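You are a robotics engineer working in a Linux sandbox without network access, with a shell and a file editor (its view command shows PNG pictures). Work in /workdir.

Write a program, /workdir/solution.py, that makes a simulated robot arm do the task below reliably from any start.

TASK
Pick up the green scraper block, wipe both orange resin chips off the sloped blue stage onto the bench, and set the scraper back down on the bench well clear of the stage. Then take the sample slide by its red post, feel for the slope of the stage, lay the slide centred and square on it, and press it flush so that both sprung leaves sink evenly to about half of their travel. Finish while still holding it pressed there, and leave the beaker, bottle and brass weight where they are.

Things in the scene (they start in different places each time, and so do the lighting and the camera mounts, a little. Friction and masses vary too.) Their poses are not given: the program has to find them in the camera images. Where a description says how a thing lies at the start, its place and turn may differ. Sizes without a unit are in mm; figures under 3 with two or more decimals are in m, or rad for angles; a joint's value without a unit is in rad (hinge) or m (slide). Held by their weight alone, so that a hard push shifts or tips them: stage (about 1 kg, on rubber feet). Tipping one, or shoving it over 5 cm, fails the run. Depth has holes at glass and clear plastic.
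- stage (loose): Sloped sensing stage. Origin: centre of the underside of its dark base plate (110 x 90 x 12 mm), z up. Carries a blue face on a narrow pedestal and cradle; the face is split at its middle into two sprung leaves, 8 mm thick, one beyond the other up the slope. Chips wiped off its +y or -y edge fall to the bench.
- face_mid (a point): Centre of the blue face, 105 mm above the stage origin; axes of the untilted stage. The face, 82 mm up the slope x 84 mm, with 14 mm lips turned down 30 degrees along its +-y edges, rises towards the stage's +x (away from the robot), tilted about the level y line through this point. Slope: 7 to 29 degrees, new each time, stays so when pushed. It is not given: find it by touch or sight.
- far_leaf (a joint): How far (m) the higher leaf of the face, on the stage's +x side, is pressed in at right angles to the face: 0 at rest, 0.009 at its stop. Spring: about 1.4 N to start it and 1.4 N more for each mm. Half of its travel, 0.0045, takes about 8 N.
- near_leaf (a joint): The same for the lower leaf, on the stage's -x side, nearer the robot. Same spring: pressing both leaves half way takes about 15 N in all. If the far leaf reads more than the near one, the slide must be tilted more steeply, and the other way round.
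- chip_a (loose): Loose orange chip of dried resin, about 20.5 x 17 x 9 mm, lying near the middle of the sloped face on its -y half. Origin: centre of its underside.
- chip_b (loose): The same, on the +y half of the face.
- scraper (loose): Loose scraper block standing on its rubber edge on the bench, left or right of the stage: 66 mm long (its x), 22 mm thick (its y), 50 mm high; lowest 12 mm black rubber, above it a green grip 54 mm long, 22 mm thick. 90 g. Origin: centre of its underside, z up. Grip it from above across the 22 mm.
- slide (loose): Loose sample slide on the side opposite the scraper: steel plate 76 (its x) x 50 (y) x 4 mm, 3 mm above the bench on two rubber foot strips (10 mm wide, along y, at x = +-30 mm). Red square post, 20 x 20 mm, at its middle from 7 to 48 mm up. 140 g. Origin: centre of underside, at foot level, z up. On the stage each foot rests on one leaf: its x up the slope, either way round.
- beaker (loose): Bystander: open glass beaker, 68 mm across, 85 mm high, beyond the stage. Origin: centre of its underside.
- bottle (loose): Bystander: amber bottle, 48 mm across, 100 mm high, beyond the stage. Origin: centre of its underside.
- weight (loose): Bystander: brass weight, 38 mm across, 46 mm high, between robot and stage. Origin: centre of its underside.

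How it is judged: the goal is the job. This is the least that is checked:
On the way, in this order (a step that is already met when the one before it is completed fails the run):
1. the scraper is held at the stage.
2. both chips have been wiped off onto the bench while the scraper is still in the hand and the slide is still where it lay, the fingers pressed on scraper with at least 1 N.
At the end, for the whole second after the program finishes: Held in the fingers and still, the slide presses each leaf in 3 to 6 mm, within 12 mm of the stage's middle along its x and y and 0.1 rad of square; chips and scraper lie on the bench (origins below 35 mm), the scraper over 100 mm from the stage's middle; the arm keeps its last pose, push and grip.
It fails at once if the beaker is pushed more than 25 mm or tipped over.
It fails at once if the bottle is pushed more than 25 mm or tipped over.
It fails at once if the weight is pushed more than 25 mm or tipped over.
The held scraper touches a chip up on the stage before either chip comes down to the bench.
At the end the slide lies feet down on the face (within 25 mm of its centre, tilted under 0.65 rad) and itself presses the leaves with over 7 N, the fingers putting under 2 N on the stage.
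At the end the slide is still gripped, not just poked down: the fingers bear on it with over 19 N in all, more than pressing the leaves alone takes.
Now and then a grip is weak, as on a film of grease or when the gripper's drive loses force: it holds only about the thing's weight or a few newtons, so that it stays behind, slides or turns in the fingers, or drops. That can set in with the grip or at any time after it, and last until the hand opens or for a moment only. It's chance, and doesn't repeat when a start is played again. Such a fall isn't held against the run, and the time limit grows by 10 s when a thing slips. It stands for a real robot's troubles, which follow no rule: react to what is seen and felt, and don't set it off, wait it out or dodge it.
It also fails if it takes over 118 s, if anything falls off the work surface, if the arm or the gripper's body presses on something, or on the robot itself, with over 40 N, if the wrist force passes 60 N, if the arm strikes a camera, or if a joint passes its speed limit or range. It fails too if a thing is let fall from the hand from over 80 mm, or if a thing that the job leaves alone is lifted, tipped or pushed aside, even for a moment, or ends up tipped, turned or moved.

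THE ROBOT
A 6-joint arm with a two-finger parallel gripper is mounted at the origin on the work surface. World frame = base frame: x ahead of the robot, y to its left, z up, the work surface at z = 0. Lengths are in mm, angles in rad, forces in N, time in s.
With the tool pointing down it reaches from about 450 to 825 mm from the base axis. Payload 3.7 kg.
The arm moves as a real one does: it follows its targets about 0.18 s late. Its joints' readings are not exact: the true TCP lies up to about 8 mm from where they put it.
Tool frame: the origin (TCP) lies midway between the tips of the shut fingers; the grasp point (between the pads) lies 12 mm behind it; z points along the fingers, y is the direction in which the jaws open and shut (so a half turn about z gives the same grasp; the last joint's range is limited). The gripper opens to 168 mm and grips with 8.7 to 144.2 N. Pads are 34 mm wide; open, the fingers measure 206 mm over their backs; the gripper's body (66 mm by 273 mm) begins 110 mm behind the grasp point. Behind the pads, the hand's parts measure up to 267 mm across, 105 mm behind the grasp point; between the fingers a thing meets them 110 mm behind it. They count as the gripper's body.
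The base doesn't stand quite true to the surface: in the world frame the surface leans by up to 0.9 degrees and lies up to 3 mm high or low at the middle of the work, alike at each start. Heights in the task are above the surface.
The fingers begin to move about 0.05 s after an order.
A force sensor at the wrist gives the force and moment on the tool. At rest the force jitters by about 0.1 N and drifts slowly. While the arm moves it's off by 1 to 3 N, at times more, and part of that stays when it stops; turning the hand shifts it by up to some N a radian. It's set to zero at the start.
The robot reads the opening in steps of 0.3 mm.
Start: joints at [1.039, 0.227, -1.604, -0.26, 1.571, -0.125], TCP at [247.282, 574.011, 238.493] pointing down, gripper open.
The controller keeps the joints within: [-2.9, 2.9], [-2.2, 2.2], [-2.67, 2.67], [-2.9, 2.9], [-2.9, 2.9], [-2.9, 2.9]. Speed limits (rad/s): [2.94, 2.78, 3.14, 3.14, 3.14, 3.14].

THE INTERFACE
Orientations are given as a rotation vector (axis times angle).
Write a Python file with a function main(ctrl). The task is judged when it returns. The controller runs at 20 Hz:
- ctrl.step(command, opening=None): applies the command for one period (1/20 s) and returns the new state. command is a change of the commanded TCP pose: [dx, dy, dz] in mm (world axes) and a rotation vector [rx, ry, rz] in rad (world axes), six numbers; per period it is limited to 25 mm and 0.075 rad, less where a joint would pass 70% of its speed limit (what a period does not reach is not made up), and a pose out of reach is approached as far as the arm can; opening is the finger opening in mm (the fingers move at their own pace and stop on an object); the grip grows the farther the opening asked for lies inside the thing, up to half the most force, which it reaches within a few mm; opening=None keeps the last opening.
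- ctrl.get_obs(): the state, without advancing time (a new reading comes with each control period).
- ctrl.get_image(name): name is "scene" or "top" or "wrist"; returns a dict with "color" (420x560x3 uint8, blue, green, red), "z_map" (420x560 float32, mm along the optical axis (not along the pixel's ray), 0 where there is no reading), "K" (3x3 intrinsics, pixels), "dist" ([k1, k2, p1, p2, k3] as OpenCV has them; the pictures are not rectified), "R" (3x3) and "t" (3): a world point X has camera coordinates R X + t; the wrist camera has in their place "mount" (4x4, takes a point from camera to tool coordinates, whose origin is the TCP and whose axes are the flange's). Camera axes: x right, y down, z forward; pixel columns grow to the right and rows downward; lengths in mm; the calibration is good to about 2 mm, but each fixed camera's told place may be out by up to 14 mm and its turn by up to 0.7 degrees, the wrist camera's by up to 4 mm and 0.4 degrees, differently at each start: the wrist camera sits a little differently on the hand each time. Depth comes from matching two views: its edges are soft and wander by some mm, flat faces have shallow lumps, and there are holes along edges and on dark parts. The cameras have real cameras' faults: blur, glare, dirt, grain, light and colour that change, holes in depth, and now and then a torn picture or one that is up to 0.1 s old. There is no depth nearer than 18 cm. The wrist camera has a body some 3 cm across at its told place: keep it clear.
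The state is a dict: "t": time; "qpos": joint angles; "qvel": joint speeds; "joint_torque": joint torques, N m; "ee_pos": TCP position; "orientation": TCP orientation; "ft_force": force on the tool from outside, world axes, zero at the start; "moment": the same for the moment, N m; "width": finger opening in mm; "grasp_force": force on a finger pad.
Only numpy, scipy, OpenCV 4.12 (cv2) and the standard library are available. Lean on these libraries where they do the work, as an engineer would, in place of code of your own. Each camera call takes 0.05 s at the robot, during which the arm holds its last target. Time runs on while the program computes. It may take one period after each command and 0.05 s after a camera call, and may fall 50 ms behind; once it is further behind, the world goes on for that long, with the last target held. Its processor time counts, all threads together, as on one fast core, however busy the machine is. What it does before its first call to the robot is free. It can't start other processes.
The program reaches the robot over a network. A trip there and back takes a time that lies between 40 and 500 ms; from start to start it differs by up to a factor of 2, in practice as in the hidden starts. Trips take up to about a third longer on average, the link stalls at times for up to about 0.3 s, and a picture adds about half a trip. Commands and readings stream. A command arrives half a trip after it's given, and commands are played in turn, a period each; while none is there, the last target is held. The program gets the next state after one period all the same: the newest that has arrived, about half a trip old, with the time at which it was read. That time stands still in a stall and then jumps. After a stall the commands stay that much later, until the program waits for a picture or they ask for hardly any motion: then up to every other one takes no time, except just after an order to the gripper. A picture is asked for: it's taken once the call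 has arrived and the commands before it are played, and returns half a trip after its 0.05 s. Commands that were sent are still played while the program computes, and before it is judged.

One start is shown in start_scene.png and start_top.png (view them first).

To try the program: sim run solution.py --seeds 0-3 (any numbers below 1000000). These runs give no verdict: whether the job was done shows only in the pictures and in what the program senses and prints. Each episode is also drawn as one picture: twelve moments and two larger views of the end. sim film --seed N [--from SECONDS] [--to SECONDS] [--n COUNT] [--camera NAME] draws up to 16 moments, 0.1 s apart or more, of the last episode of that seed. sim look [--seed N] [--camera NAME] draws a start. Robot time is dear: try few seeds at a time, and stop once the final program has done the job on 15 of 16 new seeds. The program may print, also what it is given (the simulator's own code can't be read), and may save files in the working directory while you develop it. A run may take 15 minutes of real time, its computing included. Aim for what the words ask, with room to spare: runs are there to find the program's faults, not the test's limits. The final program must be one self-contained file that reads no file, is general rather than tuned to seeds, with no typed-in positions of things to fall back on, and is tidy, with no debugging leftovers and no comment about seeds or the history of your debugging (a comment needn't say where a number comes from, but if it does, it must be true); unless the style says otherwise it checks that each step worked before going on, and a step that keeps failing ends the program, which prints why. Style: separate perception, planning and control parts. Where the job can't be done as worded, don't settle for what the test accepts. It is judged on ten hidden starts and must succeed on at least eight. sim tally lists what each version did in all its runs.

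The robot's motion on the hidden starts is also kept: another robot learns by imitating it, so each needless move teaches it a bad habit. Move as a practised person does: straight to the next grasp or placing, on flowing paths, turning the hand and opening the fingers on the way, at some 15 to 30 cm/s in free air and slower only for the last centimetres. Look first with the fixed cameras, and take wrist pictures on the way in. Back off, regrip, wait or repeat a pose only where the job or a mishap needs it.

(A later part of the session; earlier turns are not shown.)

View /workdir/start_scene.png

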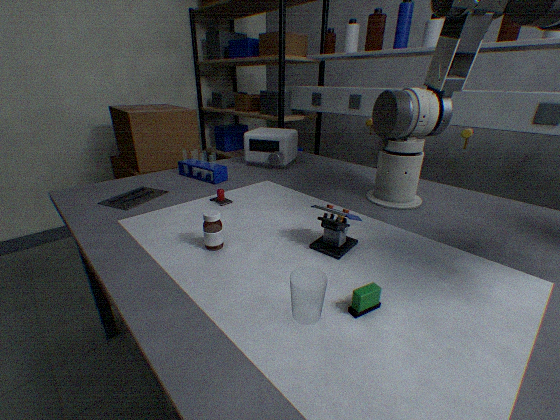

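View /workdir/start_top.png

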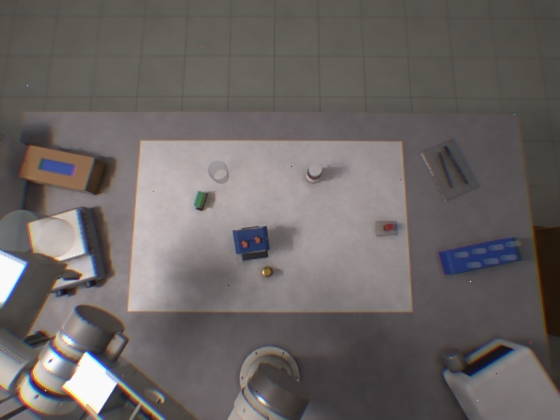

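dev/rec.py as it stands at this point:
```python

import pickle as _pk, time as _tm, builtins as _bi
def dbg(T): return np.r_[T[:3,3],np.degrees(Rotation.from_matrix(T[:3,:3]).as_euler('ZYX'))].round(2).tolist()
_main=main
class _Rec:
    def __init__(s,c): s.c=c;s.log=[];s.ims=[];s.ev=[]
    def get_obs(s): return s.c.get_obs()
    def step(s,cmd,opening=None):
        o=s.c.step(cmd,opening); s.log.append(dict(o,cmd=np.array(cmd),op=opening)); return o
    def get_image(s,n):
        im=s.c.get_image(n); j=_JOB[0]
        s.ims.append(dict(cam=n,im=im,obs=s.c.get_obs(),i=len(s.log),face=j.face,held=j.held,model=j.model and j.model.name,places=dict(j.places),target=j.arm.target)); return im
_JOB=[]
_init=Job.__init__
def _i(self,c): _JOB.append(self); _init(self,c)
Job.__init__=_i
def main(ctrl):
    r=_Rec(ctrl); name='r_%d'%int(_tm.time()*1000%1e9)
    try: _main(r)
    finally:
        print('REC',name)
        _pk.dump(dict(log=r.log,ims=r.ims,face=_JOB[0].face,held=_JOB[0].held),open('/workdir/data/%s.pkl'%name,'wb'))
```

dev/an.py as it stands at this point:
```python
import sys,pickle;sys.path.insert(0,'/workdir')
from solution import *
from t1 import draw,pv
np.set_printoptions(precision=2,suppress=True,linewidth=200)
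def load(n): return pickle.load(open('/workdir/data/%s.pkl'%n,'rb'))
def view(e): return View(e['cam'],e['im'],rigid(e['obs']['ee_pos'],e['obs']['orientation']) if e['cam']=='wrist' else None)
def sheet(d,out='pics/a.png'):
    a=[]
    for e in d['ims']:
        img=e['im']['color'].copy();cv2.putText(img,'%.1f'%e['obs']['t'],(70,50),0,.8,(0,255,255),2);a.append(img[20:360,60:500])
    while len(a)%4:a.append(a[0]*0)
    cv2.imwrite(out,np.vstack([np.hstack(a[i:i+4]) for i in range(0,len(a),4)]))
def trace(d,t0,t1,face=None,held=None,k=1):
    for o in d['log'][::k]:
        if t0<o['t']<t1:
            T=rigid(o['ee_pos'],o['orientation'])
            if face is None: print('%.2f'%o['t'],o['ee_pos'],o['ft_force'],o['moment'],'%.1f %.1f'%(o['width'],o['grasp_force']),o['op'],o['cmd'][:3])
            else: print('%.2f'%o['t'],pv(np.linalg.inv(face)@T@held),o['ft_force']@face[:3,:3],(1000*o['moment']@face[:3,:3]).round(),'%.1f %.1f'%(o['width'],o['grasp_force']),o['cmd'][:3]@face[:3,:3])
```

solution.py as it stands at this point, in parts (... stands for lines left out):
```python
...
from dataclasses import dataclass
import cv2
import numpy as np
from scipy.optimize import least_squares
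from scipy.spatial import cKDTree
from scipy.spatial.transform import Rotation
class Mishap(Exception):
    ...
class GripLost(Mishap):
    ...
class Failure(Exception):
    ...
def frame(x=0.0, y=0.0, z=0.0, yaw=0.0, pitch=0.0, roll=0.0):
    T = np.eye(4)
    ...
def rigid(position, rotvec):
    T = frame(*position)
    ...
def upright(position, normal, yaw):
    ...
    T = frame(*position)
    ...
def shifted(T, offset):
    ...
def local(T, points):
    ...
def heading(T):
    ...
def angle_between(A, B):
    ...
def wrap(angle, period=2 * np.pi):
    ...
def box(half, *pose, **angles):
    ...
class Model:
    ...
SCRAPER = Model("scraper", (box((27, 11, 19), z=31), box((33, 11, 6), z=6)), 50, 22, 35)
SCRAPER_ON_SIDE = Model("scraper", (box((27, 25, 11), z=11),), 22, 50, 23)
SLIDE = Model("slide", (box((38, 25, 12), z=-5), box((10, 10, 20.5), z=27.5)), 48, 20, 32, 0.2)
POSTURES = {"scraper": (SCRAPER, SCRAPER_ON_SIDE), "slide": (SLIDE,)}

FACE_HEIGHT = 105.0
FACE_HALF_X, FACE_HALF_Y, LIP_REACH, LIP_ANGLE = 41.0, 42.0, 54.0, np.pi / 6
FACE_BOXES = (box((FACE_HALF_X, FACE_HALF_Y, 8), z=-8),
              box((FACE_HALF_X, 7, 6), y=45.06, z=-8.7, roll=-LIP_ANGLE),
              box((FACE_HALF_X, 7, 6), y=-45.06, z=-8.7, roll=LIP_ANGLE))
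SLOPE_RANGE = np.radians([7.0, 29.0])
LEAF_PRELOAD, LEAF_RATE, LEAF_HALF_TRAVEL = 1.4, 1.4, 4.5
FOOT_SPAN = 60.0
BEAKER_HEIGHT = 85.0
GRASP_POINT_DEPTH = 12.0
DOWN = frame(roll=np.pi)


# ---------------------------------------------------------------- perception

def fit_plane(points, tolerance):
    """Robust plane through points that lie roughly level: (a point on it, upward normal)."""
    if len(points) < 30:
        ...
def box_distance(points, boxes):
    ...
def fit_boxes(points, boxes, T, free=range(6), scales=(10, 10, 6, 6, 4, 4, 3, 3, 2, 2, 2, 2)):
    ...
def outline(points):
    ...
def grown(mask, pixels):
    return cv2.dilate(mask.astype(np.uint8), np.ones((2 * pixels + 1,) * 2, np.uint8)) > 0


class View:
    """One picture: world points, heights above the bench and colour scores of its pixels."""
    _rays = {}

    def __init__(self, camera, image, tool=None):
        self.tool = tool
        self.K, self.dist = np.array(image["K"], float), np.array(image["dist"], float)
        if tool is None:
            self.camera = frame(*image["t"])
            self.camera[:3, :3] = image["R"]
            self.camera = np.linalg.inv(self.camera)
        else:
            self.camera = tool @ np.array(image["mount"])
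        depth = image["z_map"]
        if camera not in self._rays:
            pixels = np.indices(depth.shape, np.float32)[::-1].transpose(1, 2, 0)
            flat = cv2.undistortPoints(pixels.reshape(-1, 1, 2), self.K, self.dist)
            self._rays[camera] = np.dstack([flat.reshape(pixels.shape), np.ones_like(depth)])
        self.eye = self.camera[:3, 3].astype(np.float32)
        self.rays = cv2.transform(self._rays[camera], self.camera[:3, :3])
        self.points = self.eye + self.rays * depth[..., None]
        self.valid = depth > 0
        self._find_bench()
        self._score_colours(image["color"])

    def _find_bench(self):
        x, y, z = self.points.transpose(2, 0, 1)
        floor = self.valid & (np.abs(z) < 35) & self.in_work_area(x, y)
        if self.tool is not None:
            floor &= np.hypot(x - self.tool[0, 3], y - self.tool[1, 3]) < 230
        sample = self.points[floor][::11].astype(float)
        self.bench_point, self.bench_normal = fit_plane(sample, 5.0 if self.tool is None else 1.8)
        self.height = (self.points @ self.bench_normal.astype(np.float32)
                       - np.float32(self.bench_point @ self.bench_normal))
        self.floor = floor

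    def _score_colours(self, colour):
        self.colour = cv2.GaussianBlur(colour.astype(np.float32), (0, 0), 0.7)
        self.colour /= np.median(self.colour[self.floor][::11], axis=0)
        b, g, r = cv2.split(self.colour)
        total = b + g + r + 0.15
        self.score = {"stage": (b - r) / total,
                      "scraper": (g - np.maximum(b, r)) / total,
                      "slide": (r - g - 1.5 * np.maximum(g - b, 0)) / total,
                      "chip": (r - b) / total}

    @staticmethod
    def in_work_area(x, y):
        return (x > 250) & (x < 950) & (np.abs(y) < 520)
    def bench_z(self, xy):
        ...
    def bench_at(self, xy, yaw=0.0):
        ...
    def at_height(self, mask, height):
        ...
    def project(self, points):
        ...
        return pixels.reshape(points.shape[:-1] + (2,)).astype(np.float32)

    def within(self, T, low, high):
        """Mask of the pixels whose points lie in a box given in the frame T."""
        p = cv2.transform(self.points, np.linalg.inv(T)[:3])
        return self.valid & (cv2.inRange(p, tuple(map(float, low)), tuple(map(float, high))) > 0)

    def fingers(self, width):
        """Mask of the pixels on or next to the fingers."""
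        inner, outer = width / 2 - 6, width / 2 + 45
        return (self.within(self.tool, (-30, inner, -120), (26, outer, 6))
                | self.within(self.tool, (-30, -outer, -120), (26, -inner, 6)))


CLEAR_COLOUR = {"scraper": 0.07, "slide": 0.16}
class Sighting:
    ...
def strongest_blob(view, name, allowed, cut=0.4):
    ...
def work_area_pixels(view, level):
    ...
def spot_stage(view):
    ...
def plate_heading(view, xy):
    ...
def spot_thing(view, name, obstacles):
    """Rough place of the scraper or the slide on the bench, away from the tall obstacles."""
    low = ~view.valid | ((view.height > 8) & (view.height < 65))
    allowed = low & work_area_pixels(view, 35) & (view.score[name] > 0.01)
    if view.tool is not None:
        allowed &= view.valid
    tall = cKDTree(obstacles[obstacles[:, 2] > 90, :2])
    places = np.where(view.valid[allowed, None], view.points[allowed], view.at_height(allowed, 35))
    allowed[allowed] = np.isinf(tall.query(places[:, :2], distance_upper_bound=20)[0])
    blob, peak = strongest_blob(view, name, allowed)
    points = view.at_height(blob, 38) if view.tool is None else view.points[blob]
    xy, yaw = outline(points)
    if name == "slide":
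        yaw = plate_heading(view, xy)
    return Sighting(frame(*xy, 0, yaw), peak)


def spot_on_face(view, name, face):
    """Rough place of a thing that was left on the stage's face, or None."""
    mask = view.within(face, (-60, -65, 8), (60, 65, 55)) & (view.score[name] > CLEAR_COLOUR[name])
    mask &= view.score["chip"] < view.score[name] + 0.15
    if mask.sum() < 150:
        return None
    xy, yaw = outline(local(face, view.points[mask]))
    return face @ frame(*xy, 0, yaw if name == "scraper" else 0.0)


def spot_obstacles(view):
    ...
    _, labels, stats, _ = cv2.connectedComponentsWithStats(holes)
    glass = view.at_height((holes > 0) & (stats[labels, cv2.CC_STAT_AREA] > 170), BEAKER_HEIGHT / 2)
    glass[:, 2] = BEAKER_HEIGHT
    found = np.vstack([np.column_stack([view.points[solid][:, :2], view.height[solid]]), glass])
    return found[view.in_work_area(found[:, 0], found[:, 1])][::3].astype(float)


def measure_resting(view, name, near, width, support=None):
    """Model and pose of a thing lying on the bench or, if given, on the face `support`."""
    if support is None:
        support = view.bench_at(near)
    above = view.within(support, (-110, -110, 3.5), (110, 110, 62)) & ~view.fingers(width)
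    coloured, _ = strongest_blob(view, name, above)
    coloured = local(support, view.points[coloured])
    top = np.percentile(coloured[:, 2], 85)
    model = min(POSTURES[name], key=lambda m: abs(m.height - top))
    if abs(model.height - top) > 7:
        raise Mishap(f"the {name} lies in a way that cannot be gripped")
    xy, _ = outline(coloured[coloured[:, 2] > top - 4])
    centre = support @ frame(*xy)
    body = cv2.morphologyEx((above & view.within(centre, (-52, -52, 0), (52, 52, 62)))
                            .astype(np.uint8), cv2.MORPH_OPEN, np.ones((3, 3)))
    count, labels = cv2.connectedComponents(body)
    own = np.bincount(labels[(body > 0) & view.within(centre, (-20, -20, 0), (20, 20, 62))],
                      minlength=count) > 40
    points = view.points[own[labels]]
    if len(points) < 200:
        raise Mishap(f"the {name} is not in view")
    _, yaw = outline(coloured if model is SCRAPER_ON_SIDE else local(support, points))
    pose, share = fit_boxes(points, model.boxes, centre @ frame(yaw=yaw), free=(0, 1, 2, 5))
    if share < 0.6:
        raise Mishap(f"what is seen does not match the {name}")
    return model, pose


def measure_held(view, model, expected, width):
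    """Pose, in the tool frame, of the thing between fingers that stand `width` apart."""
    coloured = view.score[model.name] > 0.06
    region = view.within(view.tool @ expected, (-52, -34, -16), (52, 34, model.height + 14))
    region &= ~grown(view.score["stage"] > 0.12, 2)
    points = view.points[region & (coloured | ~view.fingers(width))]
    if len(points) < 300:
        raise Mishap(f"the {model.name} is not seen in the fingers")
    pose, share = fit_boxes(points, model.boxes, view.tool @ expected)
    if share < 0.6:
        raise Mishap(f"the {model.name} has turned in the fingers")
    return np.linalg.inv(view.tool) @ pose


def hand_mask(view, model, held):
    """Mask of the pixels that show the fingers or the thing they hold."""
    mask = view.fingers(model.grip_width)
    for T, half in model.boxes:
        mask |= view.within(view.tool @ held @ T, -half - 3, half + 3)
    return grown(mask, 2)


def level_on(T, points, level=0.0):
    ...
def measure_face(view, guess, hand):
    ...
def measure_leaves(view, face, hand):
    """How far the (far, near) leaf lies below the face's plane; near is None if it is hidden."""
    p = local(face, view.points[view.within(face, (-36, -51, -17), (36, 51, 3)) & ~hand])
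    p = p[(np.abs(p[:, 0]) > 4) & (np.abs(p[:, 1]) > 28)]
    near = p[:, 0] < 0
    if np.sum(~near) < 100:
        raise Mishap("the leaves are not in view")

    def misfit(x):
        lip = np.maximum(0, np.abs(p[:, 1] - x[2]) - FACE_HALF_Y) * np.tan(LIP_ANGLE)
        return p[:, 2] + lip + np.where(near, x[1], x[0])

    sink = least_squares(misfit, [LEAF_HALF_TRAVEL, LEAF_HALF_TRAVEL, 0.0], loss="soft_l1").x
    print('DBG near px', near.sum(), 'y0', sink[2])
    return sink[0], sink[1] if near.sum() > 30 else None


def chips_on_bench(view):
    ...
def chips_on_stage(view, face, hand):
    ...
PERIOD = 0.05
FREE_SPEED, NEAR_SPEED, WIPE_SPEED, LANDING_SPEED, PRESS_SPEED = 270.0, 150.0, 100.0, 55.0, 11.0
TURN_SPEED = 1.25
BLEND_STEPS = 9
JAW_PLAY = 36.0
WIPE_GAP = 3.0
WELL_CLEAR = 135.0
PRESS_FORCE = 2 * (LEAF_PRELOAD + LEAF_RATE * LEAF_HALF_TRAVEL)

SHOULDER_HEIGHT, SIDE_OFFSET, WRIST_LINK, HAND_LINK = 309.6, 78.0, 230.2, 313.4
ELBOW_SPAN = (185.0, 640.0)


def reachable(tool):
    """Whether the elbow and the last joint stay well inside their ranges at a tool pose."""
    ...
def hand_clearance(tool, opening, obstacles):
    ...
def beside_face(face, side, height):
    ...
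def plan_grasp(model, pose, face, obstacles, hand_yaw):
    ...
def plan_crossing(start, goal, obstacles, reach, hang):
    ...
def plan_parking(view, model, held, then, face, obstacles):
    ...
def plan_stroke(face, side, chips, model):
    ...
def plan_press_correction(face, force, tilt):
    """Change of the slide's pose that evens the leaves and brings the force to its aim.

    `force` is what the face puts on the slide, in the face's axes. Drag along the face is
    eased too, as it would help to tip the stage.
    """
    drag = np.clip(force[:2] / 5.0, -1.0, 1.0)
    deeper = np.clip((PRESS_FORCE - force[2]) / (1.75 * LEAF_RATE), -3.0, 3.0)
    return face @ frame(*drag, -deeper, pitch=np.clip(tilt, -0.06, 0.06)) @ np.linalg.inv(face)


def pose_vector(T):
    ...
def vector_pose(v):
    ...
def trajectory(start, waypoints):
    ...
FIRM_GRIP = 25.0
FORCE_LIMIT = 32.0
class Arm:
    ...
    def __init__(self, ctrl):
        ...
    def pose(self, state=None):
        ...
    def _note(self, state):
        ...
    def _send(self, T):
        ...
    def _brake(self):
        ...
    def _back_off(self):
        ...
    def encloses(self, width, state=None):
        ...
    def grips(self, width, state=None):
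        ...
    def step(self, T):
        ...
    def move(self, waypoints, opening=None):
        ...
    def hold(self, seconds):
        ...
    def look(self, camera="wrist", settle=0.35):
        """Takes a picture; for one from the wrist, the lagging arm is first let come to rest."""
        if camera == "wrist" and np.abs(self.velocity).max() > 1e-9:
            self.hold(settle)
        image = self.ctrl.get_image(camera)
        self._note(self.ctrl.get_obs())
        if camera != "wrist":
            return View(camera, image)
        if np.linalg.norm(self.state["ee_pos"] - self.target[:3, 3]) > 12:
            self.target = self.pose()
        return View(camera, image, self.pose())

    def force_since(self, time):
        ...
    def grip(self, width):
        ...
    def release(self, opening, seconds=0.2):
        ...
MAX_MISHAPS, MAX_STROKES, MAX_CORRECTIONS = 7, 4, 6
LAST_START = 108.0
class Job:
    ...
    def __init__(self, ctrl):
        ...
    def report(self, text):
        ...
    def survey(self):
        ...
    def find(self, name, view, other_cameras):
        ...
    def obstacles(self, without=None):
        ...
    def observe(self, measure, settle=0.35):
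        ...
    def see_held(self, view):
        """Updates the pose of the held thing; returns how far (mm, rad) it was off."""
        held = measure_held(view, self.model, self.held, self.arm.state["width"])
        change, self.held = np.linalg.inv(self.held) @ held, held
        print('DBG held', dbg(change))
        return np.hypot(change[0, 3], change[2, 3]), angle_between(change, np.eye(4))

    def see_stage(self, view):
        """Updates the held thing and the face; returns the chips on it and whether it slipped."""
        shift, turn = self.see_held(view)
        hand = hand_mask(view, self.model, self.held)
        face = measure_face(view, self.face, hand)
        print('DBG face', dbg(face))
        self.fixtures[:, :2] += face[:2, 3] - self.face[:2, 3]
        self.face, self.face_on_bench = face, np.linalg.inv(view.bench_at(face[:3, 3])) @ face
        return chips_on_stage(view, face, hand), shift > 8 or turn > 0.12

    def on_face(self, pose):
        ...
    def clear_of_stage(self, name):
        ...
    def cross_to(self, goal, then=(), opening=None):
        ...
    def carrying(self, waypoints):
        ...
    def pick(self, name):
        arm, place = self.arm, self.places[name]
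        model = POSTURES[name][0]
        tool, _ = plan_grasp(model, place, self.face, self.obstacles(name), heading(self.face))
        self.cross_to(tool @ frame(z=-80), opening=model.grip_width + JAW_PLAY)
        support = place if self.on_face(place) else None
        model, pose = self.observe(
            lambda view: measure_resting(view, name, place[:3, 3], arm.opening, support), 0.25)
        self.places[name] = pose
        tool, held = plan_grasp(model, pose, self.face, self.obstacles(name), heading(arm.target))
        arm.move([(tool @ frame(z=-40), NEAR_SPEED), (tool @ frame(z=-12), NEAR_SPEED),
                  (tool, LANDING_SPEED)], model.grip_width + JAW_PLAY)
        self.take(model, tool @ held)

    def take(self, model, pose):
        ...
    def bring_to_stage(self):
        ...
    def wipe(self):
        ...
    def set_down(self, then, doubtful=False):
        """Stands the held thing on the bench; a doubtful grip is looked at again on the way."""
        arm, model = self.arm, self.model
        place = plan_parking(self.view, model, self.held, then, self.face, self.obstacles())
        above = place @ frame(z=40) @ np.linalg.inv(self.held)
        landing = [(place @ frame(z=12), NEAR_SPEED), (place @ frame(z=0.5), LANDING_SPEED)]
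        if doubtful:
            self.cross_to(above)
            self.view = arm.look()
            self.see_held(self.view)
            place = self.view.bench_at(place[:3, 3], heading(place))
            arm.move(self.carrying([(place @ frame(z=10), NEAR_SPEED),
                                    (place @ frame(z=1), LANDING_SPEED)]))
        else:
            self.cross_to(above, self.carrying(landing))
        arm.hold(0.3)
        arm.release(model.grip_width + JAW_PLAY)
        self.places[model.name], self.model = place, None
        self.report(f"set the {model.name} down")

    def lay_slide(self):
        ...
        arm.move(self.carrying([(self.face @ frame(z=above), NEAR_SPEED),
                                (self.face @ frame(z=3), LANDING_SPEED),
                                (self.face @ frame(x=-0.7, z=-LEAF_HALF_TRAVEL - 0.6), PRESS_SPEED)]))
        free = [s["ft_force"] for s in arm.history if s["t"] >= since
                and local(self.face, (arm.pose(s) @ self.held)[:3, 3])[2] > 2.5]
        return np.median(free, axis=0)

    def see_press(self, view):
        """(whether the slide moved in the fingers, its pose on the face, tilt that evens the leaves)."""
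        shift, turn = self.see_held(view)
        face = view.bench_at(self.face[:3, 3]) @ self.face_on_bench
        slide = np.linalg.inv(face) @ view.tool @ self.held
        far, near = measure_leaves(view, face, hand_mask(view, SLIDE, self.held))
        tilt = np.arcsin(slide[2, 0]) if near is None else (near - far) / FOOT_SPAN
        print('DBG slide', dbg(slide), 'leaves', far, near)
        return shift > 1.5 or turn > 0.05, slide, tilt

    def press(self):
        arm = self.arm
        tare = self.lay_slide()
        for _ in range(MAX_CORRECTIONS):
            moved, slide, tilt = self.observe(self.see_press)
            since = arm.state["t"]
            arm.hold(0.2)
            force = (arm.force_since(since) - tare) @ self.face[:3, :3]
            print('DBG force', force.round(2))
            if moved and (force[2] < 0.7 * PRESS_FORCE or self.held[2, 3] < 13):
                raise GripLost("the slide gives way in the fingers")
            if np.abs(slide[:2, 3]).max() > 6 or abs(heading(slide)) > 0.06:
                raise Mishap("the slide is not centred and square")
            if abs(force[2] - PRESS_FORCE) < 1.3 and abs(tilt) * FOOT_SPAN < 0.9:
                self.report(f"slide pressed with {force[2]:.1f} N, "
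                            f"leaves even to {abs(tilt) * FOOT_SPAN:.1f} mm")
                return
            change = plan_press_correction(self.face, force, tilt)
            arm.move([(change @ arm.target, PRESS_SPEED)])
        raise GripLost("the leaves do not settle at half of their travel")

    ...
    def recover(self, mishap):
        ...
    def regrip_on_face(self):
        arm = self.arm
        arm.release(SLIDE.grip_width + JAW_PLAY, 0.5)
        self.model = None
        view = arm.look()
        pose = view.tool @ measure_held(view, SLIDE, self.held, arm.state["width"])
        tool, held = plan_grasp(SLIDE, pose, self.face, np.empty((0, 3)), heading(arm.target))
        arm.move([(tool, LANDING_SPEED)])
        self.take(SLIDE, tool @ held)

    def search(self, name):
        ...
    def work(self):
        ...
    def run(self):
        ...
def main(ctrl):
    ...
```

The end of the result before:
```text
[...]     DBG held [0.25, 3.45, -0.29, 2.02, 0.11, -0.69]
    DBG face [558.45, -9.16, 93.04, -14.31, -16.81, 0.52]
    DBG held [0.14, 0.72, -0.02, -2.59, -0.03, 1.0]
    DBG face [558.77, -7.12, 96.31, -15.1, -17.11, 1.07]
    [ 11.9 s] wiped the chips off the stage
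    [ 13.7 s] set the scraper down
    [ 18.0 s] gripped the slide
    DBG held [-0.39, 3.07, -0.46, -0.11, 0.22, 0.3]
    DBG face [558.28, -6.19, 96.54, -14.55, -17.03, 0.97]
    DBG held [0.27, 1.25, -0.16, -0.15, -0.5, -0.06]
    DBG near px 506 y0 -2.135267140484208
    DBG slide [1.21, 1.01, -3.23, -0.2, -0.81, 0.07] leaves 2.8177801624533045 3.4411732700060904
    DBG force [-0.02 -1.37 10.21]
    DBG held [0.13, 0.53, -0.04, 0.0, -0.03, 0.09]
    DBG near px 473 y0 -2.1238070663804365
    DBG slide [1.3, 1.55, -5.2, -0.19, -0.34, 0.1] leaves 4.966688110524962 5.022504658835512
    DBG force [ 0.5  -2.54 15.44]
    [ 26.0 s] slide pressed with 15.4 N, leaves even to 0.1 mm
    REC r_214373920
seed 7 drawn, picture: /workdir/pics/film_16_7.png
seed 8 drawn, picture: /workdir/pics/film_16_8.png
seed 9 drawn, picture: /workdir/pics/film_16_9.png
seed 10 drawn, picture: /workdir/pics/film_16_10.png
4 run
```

```bash
cd /workdir; python3 - <<'E'
s=open('dev/s1_perception.py').read()
def rep(a,b):
    global s
    assert a in s,a
    s=s.replace(a,b)
rep('''        self.eye = self.camera[:3, 3].astype(np.float32)
        self.rays = cv2.transform(self._rays[camera], self.camera[:3, :3])
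        self.points = self.eye + self.rays * depth[..., None]
        self.valid = depth > 0
        self._find_bench()
        self._score_colours(image["color"])

    def _find_bench(self):
''','''        self.valid = depth > 0
        self._cast(self._rays[camera], depth)
        self._find_bench()
        if tool is not None:
            self._level()
            self._cast(self._rays[camera], depth)
        self.height = (self.points @ self.bench_normal.astype(np.float32)
                       - np.float32(self.bench_point @ self.bench_normal))
        self._score_colours(image["color"])

    def _cast(self, rays, depth):
        self.eye = self.camera[:3, 3].astype(np.float32)
        self.rays = cv2.transform(rays, self.camera[:3, :3])
        self.points = self.eye + self.rays * depth[..., None]

    def _level(self):
        """Turns the camera about the TCP until the bench is level.

        The tilt seen is mostly an error of the mount and the joint readings, and would give
        false heights to things off to the side.
        """
        tcp = self.tool[:3, 3]
        turn = rigid(tcp, np.cross(self.bench_normal, UP)) @ frame(*-tcp)
        self.camera = turn @ self.camera
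        self.bench_point, self.bench_normal = (turn @ np.r_[self.bench_point, 1])[:3], UP

    def _find_bench(self):
''')
rep('''        self.height = (self.points @ self.bench_normal.astype(np.float32)
                       - np.float32(self.bench_point @ self.bench_normal))
        self.floor = floor''','''        self.floor = floor''')
rep("DOWN = frame(roll=np.pi)","UP = np.array([0.0, 0.0, 1.0])\nDOWN = frame(roll=np.pi)")
rep("LEAF_PRELOAD, LEAF_RATE, LEAF_HALF_TRAVEL = 1.4, 1.4, 4.5","LEAF_RATE, LEAF_HALF_TRAVEL, PRESS_FORCE = 1.4, 4.5, 15.0")
open('dev/s1_perception.py','w').write(s)
s=open('dev/s2_rest.py').read()
rep("PRESS_FORCE = 2 * (LEAF_PRELOAD + LEAF_RATE * LEAF_HALF_TRAVEL)\n","")
rep("force[:2] / 5.0","force[:2] / 9.0")
open('dev/s2_rest.py','w').write(s)
s=open('dev/rec.py').read()
rep("name='r_%d'%int(_tm.time()*1000%1e9)","name='r_%d'%int(_tm.time()*1e6%1e11)")
open('dev/rec.py','w').write(s)
E
cat dev/s1_perception.py dev/s2_rest.py > solution.py; cd dev; cat > t3.py <<'E'
from an import *
import glob
for f in sorted(glob.glob('/workdir/data/r_*')):
    d=pickle.load(open(f,'rb'));out=[]
    for e in d['ims']:
        if e['cam']=='wrist' and e['model'] and abs(local(d['face'],e['obs']['ee_pos'])[1])>60:
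            v=view(e);m=SLIDE if e['model']=='slide' else SCRAPER
            h=measure_held(v,m,e['held'],e['obs']['width']);F=measure_face(v,e['face'],hand_mask(v,m,h));out.append(pv(F))
    print(f,*out,sep='\n  ')
E
python3 t3.py; python3 -c "
from an import *
d=load('r_214373920');print([(e['cam'],e['obs']['t']) for e in d['ims']])
e=d['ims'][3];trace(d,9,11.5,e['face'],e['held'],2);print();trace(d,13.2,14.6,k=2)"
```

View /workdir/pics/film_16_9.png

```text
/workdir/data/r_214113525.pkl
/workdir/data/r_214113527.pkl
  [477.4   48.4  100.9   -4.67 -28.27  -0.32]
  [477.5   50.   101.5   -5.32 -28.35   0.15]
  [478.4   51.2  102.1   -5.97 -28.31   0.38]
/workdir/data/r_214373759.pkl
  [551.5  122.    98.1  -10.89 -13.19   0.03]
  [549.3  124.4   97.6  -10.97 -13.29  -0.06]
  [549.8  124.9   98.   -11.11 -13.36   0.03]
/workdir/data/r_214373761.pkl
  [511.3   -2.    97.3   11.44 -25.61  -0.08]
  [509.4   -3.9   97.9   11.16 -25.58  -0.14]
  [510.5   -3.2   98.5   11.81 -25.62  -0.08]
/workdir/data/r_214373920.pkl
  [559.4   -9.8   94.2  -14.04 -17.88   0.04]
  [559.2   -7.8   95.2  -14.58 -17.95   0.15]
  [558.7   -6.9   95.5  -13.99 -17.87  -0.01]
[('top', 0.4083), ('wrist', 3.5667), ('wrist', 8.4167), ('wrist', 11.8583), ('wrist', 16.0083), ('wrist', 20.75), ('wrist', 23.975), ('wrist', 25.775)]
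9.05 [ -5.6  105.5   35.8    2.55  -2.01  -1.13] [-0.25  0.17 -0.53] [   1. 1006.   -8.] 21.8 72.0 [ 0.   -5.14 -0.91]
9.26 [ -5.4  104.4   34.8    2.48  -1.98  -1.03] [-0.45  0.45 -0.29] [108. 997.  -7.] 21.8 72.0 [ 0.   -5.01 -0.07]
9.36 [ -5.3  100.4   31.4    2.23  -1.79  -0.86] [-0.32  0.88 -0.15] [147. 988.   7.] 21.8 72.0 [ 0. -5. -0.]
9.42 [-5.4  96.2  27.8   1.95 -1.57 -0.75] [-0.34  0.53  0.28] [111. 987.  11.] 21.8 72.0 [-0. -5.  0.]
9.52 [-5.8  86.   19.3   1.3  -1.01 -0.56] [-0.78  0.16 -0.5 ] [ 36. 932. -12.] 21.8 72.0 [ 0. -5. -0.]
9.64 [-6.8  71.6   8.9   0.51 -0.3  -0.35] [-0.48  0.43 -1.89] [-52. 897. -11.] 21.8 72.0 [ 0. -5. -0.]
9.72 [-7.1  62.6   4.7   0.19 -0.02 -0.23] [ 0.19 -0.34 -1.8 ] [-61. 896.   7.] 21.8 72.0 [-0. -5.  0.]
9.82 [-6.8  52.8   3.    0.03  0.05 -0.12] [-0.93 -0.12 -0.94] [-48. 866.  -9.] 21.8 72.0 [ 0. -5. -0.]
9.90 [-6.6  45.7   2.8   0.01  0.04 -0.06] [-0.19  0.48 -1.33] [-26. 887.  -4.] 21.8 72.0 [-0. -5. -0.]
10.00 [-6.1  36.1   3.2   0.01 -0.03 -0.01] [-1.45  0.24 -1.16] [-13. 888.  -3.] 21.8 72.0 [-0. -5.  0.]
10.15 [-5.8  21.3   3.5   0.01 -0.07  0.  ] [-0.16 -0.32 -0.78] [ 22. 894.  14.] 21.8 72.0 [-0.01 -5.01  0.02]
10.25 [-5.9  11.2   3.3   0.01 -0.05  0.  ] [-0.55 -0.78 -0.55] [ 12. 913.  11.] 21.8 72.0 [-0.17 -5.17  0.43]
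10.32 [-6.    4.5   3.2   0.01 -0.04 -0.  ] [-0.59 -0.11 -0.69] [  7. 912.   1.] 21.8 72.0 [-0.64 -5.63  1.62]
10.42 [-6.   -5.5   3.2   0.   -0.03 -0.  ] [ 0.14 -0.04 -1.64] [ 10. 891.   4.] 21.8 72.0 [-1.17 -6.13  2.93]
10.50 [ -6.   -13.9    3.1    0.    -0.03  -0.01] [-0.08 -0.36 -1.55] [  9. 892.  -4.] 21.8 72.0 [-1.26 -5.7   3.17]
10.60 [ -6.   -23.9    3.1   -0.    -0.03  -0.01] [-0.   -0.22 -1.54] [-14. 904.   5.] 21.8 72.0 [-0.82 -3.65  2.06]
10.73 [ -6.1  -37.3    3.1   -0.    -0.03  -0.01] [-0.02 -0.08 -0.58] [-44. 886.   1.] 21.8 72.1 [-0.29 -1.28  0.72]
10.85 [ -6.3  -49.1    3.5    0.01  -0.03  -0.01] [-0.7  -0.11 -1.28] [-17. 886.  -0.] 21.8 72.1 [-0.02 -0.1   0.06]
10.96 [ -7.5  -60.6    5.1    0.02   0.03   0.  ] [ 0.18  0.89 -2.29] [ -7. 876.  11.] 21.8 72.1 [0. 0. 0.]
11.06 [ -9.4  -72.2    9.1    0.02   0.08   0.01] [-0.71  0.13 -2.22] [-13. 875. -10.] 21.8 72.1 [0. 0. 0.]

13.29 [ 478.56 -162.76   30.47] [ 0.45 -0.59 -2.51] [-0.06 -0.07  0.  ] 21.8 72.1 13 [0. 0. 0.]
13.32 [ 477.86 -162.72   26.97] [ 0.29 -0.47 -3.32] [-0.02 -0.05 -0.01] 21.8 72.1 13 [0. 0. 0.]
13.43 [ 477.75 -163.1    21.65] [-0.21  0.03 -1.76] [ 0.02 -0.02  0.  ] 21.8 72.1 58.0 [0. 0. 0.]
13.59 [ 479.54 -164.34   17.74] [ 0.24 -0.41 -0.92] [-0.   -0.04  0.  ] 21.8 72.1 58.0 [0. 0. 0.]
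13.70 [ 479.5  -164.39   15.63] [-0.17  0.21 -1.33] [ 0.01 -0.03 -0.01] 21.8 72.1 56.0 [0.   0.   0.14]
13.80 [ 479.59 -164.44   15.08] [ 0.13 -0.18 -0.9 ] [ 0.   -0.04  0.  ] 21.8 72.1 56.0 [0.   0.   1.64]
13.90 [ 479.55 -164.31   14.93] [ 0.26 -0.02 -0.7 ] [ 0.01 -0.03  0.01] 21.8 72.1 56.0 [0.  0.  4.5]
14.00 [ 479.4  -164.15   14.71] [0.01 0.02 0.02] [ 0.01 -0.    0.  ] 22.4 0.0 56.0 [-0.1  -0.55  6.96]
14.11 [ 479.33 -164.07   14.52] [0.15 0.01 0.36] [ 0.01 -0.03  0.01] 35.0 0.0 56.0 [-0.61 -3.53  7.14]
14.20 [ 479.19 -163.98   14.32] [0.02 0.   0.2 ] [ 0.01 -0.03  0.  ] 48.8 0.0 56.0 [-1.46 -8.41  5.31]
14.27 [ 479.14 -163.95   14.26] [0.08 0.05 0.04] [ 0.01 -0.04  0.  ] 54.3 0.0 56.0 [ -2.09 -12.08   3.19]
14.38 [ 478.4  -163.56   14.36] [-0.12  0.19 -0.66] [-0.   -0.05  0.01] 55.9 0.0 56.0 [ -2.27 -13.09   2.24]
14.48 [ 476.88 -162.76   17.42] [-0.14 -0.14 -2.18] [ 0.02 -0.01  0.01] 55.9 0.0 56.0 [ -2.27 -13.13   2.19]
14.58 [ 476.91 -162.8    26.82] [ 0.31  0.38 -1.36] [ 0.06 -0.04  0.01] 55.9 0.0 56.0 [ -2.27 -13.13   2.19]
```

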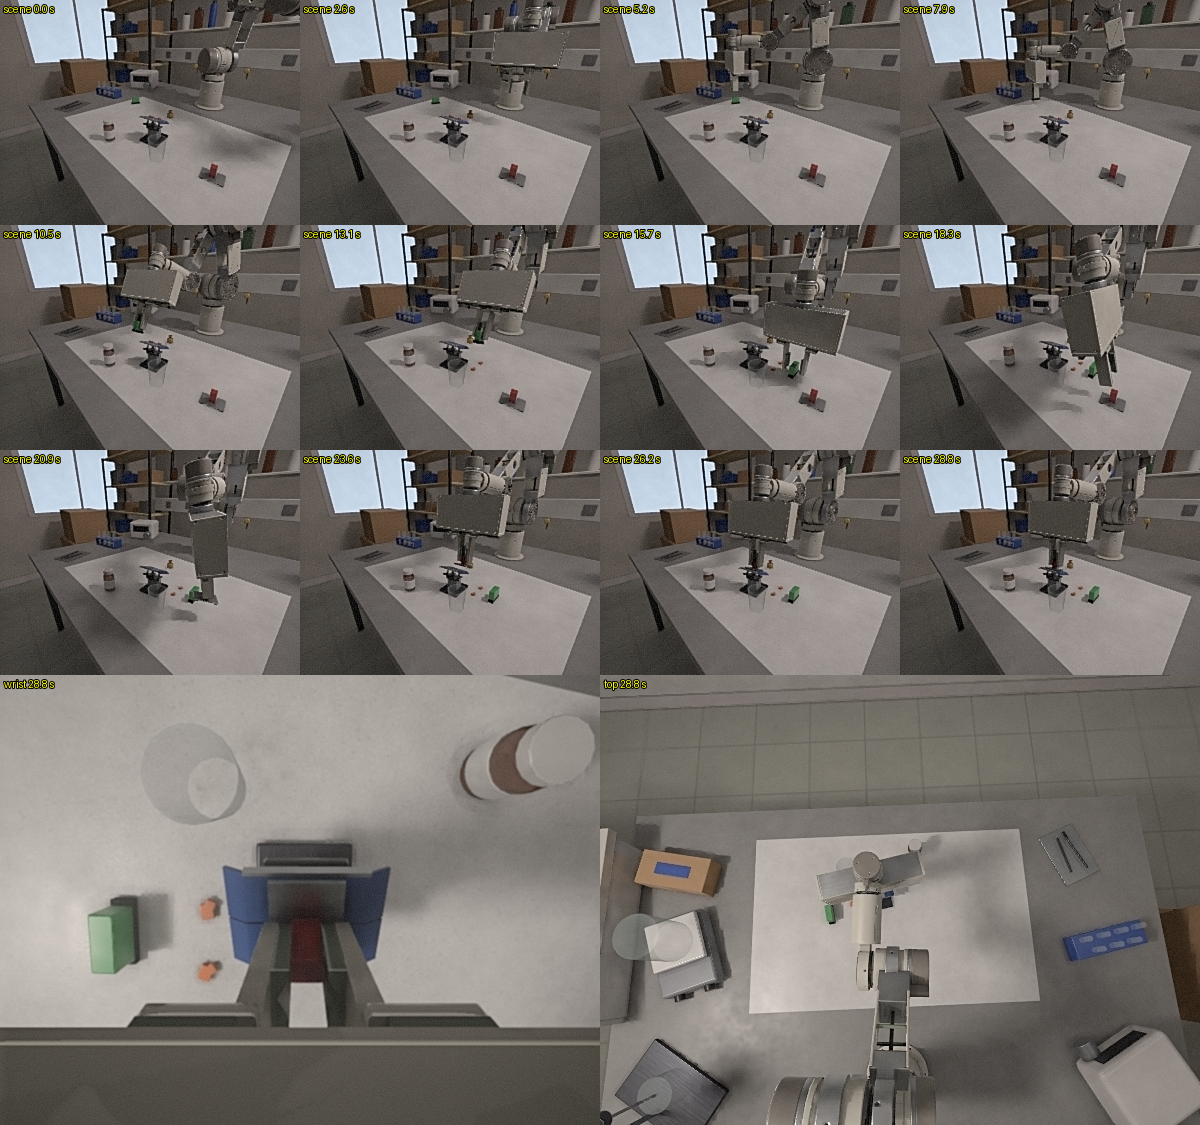

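```bash
cd /workdir; cat dev/s1_perception.py dev/s2_rest.py > dev/src.py; rm dev/s2_rest.py; cat > dev/ed.py <<'E'
s=open('/workdir/dev/src.py').read()
def rep(a,b,n=1):
    global s
    assert s.count(a)>=1,a
    s=s.replace(a,b)
def between(a,b,new):
    global s
    i=s.index(a);j=s.index(b,i);s=s[:i]+new+s[j:]
def save():
    open('/workdir/dev/src.py','w').write(s)
    open('/workdir/solution.py','w').write(''.join(l for l in s.splitlines(True) if "print('DBG" not in l))
    open('/workdir/dev/run.py','w').write(s+open('/workdir/dev/rec.py').read())
E
cd dev; python3 - <<'E'
from ed import *
rep("def __init__(self, camera, image, tool=None):","def __init__(self, camera, image, tool=None, width=0.0):")
rep('''        self._score_colours(image["color"])
''','''        self._score_colours(image["color"])
        self.fingers = np.zeros_like(self.valid) if tool is None else self._finger_mask(width)
''')
rep("def fingers(self, width):","def _finger_mask(self, width):")
rep("view.fingers(width)","view.fingers");rep("view.fingers(model.grip_width)","view.fingers.copy()")
rep("def measure_resting(view, name, near, width, support=None)","def measure_resting(view, name, near, support=None)")
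rep("place[:3, 3], arm.opening, support)","place[:3, 3], support)")
rep('''def measure_held(view, model, expected, width):
    """Pose, in the tool frame, of the thing between fingers that stand `width` apart."""''','''def measure_held(view, model, expected):
    """Pose, in the tool frame, of the thing between the fingers."""''')
rep('self.held, self.arm.state["width"])','self.held)');rep('self.held, arm.state["width"])','self.held)')
rep("return View(camera, image, self.pose())",'return View(camera, image, self.pose(), self.state["width"])')
rep("allowed &= view.valid\n","allowed &= view.valid & ~view.fingers\n")
rep('''    mask &= view.score["chip"] < view.score[name] + 0.15
''','''    mask &= ~view.fingers
''')
rep('''        self.fixtures[:, :2] += face[:2, 3] - self.face[:2, 3]
''','''        if self.face_on_bench is None:  # what the fixed camera saw shares this offset
            offset = face[:2, 3] - self.face[:2, 3]
            self.fixtures[:, :2] += offset
            self.places["slide"][:2, 3] += offset
''')
between("    def see_press","            if np.abs(slide[:2",'''    def see_press(self, view):
        """The slide's pose on the face, the tilt that evens the leaves, and whether it slipped."""
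        before = self.held
        _, turn = self.see_held(view)
        face = view.bench_at(self.face[:3, 3]) @ self.face_on_bench
        slide = np.linalg.inv(face) @ view.tool @ self.held
        far, near = measure_leaves(view, face, hand_mask(view, SLIDE, self.held))
        tilt = np.arcsin(slide[2, 0]) if near is None else (near - far) / FOOT_SPAN
        print('DBG slide', dbg(slide), 'leaves', far, near)
        return slide, tilt, local(before, self.held[:3, 3])[2] > 1.3 or turn > 0.08

    def press(self):
        arm = self.arm
        tare = self.lay_slide()
        for _ in range(MAX_CORRECTIONS):
            slide, tilt, slipped = self.observe(self.see_press)
            since = arm.state["t"]
            arm.hold(0.2)
            force = (arm.force_since(since) - tare) @ self.face[:3, :3]
            print('DBG force', force.round(2))
            tips_over_plate = local(self.held, PAD_CORNERS)[:, 2].min() - PLATE_TOP
            if (slipped and force[2] < 0.7 * PRESS_FORCE) or tips_over_plate < 2:
                raise GripLost("the slide gives way in the fingers")
''')
rep("FOOT_SPAN = 60.0","FOOT_SPAN, PLATE_TOP = 60.0, 7.0")
rep("GRASP_POINT_DEPTH = 12.0\n","GRASP_POINT_DEPTH = 12.0\nPAD_CORNERS = np.array([[17.0, 0.0, 0.0], [-17.0, 0.0, 0.0]])\n")
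between("        landing = [(place","        arm.hold(0.3)",'''        if doubtful:
            self.cross_to(above)
            view = arm.look()
            place = view.bench_at(place[:3, 3], heading(place))
            try:
                self.see_held(view)
            except Mishap:  # it may hang lower than was thought
                place = place @ frame(z=18)
        landing = self.carrying([(place @ frame(z=12), NEAR_SPEED), (place, LANDING_SPEED)])
        if doubtful:
            arm.move(landing)
        else:
            self.cross_to(above, landing)
''')
save()
E
cat > inj.py <<'E'

_step=_Rec.step
_S={'n':0,'done':False}
def _st(s,cmd,opening=None):
    j=_JOB[0]
    if not _S['done'] and j.model is not None and j.model.name==WHO:
        p=local(j.face,(j.arm.target@j.held)[:3,3])
        if eval(WHEN): _S['done']=True;_S['n']=7;print('INJECT',j.arm.state['t'],p.round())
    if _S['n']>0: _S['n']-=1; opening=26
    return _step(s,cmd,opening)
_Rec.step=_st
E
cat > mk.sh <<'E'
# name who when
(cat /workdir/dev/run.py; echo "WHO='$2';WHEN='''$3'''"; cat /workdir/dev/inj.py) > /workdir/dev/f_$1.py
E
sed -i "s/rigid(e\['obs'\]\['ee_pos'\],e\['obs'\]\['orientation'\]) if e\['cam'\]=='wrist' else None)/rigid(e['obs']['ee_pos'],e['obs']['orientation']) if e['cam']=='wrist' else None,e['obs']['width'])/" an.py
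cd ..; sh dev/mk.sh a scraper "abs(p[1])<150"; sh dev/mk.sh b scraper "abs(p[1])<10"; sh dev/mk.sh c slide "abs(p[1])<170";  sh dev/mk.sh d slide "abs(p[1])<4"
i=11; for c in a b c d; do sim run dev/f_$c.py --seeds $i > dev/o_$c.txt 2>&1; i=$((i+1)); done; cat dev/o_[abcd].txt
```

```text
seed 11: ran (43.14 s, 0.63 s of it while the program computed)
  peaks (forces smoothed over 0.04 s; joint_speed as a share of its limit): {'wrist_N': 15.38, 'joint_speed': 0.46}
  printed:
    [  5.4 s] gripped the scraper
    INJECT 6.75 [-52. 148.   7.]
    [  7.4 s] mishap: the fingers no longer press on the thing
    [ 12.8 s] gripped the scraper
    DBG held [-0.89, -0.04, 0.02, 0.68, 0.05, -0.06]
    DBG face [497.36, 95.57, 96.87, -19.11, -9.96, 0.02]
    DBG held [-0.01, -0.28, 0.0, 0.96, -0.37, -0.11]
    DBG face [496.14, 97.14, 95.6, -19.24, -9.99, 0.13]
    [ 18.1 s] wiped the chips off the stage
    [ 20.0 s] set the scraper down
    [ 24.9 s] gripped the slide
    [ 25.3 s] mishap: the fingers no longer press on the thing
    DBG held [-0.22, -0.75, -5.96, -0.01, -0.11, 0.76]
    DBG held [0.01, -0.18, -0.02, -0.07, 0.02, -0.05]
    [ 29.1 s] set the slide down
    [ 35.0 s] gripped the slide
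    DBG held [1.09, -1.13, 0.37, 0.05, -1.74, 0.39]
    DBG face [497.33, 96.98, 97.01, -19.07, -10.03, -0.03]
    DBG held [0.38, 0.02, -0.17, 0.15, -0.36, -0.35]
    DBG near px 535 y0 -0.5113034983607238
    DBG slide [0.74, 0.14, -4.93, 0.11, -0.53, -0.35] leaves 4.602390179011752 4.4957555353248635
    DBG force [-3.38 -5.9  14.83]
    [ 41.5 s] slide pressed with 14.8 N, leaves even to 0.1 mm
    REC r_14490027223
seed 11 drawn, picture: /workdir/pics/film_17_11.png
1 run
seed 12: ran (36.37 s, 0.69 s of it while the program computed)
  peaks (forces smoothed over 0.04 s; joint_speed as a share of its limit): {'wrist_N': 13.22, 'joint_speed': 0.36}
  printed:
    [  7.0 s] gripped the scraper
    DBG held [-2.5, 1.42, -0.25, -0.66, 0.31, -0.43]
    DBG face [477.9, -32.42, 100.82, -12.88, -14.38, -0.05]
    INJECT 10.3167 [ -2. -10.   3.]
    [ 10.9 s] mishap: the fingers no longer press on the thing
    DBG held [-1.55, -0.67, -2.62, 0.66, 0.28, -0.23]
    DBG held [0.28, 1.34, -0.08, -1.76, -0.28, 0.76]
    [ 15.3 s] set the scraper down
    [ 18.8 s] gripped the scraper
    DBG held [-1.1, 1.6, 0.15, 0.15, 0.04, 0.05]
    DBG face [476.7, -34.25, 101.14, -12.73, -14.35, -0.01]
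    [ 20.8 s] wiped the chips off the stage
    [ 22.7 s] set the scraper down
    [ 26.8 s] gripped the slide
    DBG held [-1.87, 2.02, -0.71, -0.18, -0.05, -0.63]
    DBG face [476.75, -34.47, 101.61, -12.91, -14.37, 0.01]
    DBG held [0.56, -1.22, -0.25, 0.51, -0.57, 0.06]
    DBG near px 221 y0 0.8822851760877477
    DBG slide [0.85, -0.83, -4.03, 0.52, -0.7, 0.08] leaves 3.5785632672443435 3.838032289278285
    DBG force [-3.24  0.99 12.09]
    DBG held [0.01, 0.25, -0.01, -0.67, -0.19, 0.05]
    DBG near px 233 y0 0.8788322068418739
    DBG slide [0.76, -0.59, -5.0, -0.15, -0.75, 0.14] leaves 4.573260555402036 4.712314017307677
    DBG force [-0.57  1.23 14.79]
    [ 34.8 s] slide pressed with 14.8 N, leaves even to 0.1 mm
    REC r_14533089622
seed 12 drawn, picture: /workdir/pics/film_18_12.png
1 run
seed 13: ran (51.06 s, 0.78 s of it while the program computed)
  peaks (forces smoothed over 0.04 s; joint_speed as a share of its limit): {'wrist_N': 8.0, 'joint_speed': 0.42}
  printed:
    [  5.5 s] gripped the scraper
    DBG held [-0.96, -0.96, 1.03, -0.51, 0.2, -0.16]
    DBG face [562.03, -57.62, 98.64, -9.92, -8.42, 0.06]
    DBG held [0.05, -0.62, -0.02, 1.21, 0.19, -0.52]
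    DBG face [561.73, -55.84, 97.57, -9.72, -8.41, -0.08]
    [ 11.2 s] wiped the chips off the stage
    [ 13.1 s] set the scraper down
    [ 17.6 s] gripped the slide
    INJECT 18.7833 [   6. -169.    7.]
    [ 19.5 s] mishap: the fingers no longer press on the thing
    [ 24.3 s] mishap: the slide lies in a way that cannot be gripped
    [ 28.3 s] mishap: the slide lies in a way that cannot be gripped
    [ 31.9 s] mishap: the slide lies in a way that cannot be gripped
    [ 37.2 s] mishap: the slide lies in a way that cannot be gripped
    [ 41.2 s] mishap: the slide lies in a way that cannot be gripped
    [ 44.8 s] mishap: the slide lies in a way that cannot be gripped
    [ 49.5 s] mishap: the slide lies in a way that cannot be gripped
    Stopped: too many mishaps, the last being that the slide lies in a way that cannot be gripped.
    REC r_14567226131
seed 13 drawn, picture: /workdir/pics/film_19_13.png
1 run
seed 14: ran (31.35 s, 0.46 s of it while the program computed)
  peaks (forces smoothed over 0.04 s; joint_speed as a share of its limit): {'wrist_N': 16.06, 'joint_speed': 0.25}
  printed:
    [  5.1 s] gripped the scraper
    DBG held [-0.76, 0.39, -0.12, 1.77, -0.34, 1.01]
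    DBG face [602.17, -67.97, 97.88, 14.12, -20.77, -0.01]
    DBG held [-0.23, -0.76, -0.0, -1.06, 0.31, -0.95]
    DBG face [602.52, -66.7, 96.71, 14.34, -20.72, -0.02]
    [ 10.9 s] wiped the chips off the stage
    [ 12.7 s] set the scraper down
    [ 17.0 s] gripped the slide
    DBG held [-1.33, -0.24, 0.79, 0.5, 0.84, -0.79]
    DBG face [602.77, -66.67, 96.81, 14.39, -20.6, 0.05]
    INJECT 20.6083 [-0. -2. 14.]
    [ 21.4 s] mishap: the fingers no longer press on the thing
    DBG held [2.08, -1.81, -2.33, 0.63, -0.65, 0.17]
    [ 24.5 s] gripped the slide
    DBG held [-0.51, -0.41, 0.15, 0.18, 0.69, -0.11]
    DBG held [1.57, 0.55, -0.42, -0.01, -2.4, 0.45]
    DBG near px 466 y0 -0.3324374622231723
    DBG slide [1.19, 0.59, -5.72, 0.0, -2.49, 0.43] leaves 5.3564890660833155 3.3878350235630195
    DBG force [-4.12  4.7  14.36]
    DBG held [-0.4, 0.01, 0.0, -0.01, 0.71, -0.1]
    DBG near px 442 y0 -0.26656485606113545
    DBG slide [1.17, 0.57, -5.56, 0.04, -3.63, 0.16] leaves 5.0917970752324395 4.312908759919899
    DBG force [-6.32  3.94 15.57]
    [ 29.8 s] slide pressed with 15.6 N, leaves even to 0.8 mm
    REC r_14612946866
seed 14 drawn, picture: /workdir/pics/film_20_14.png
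1 run
```

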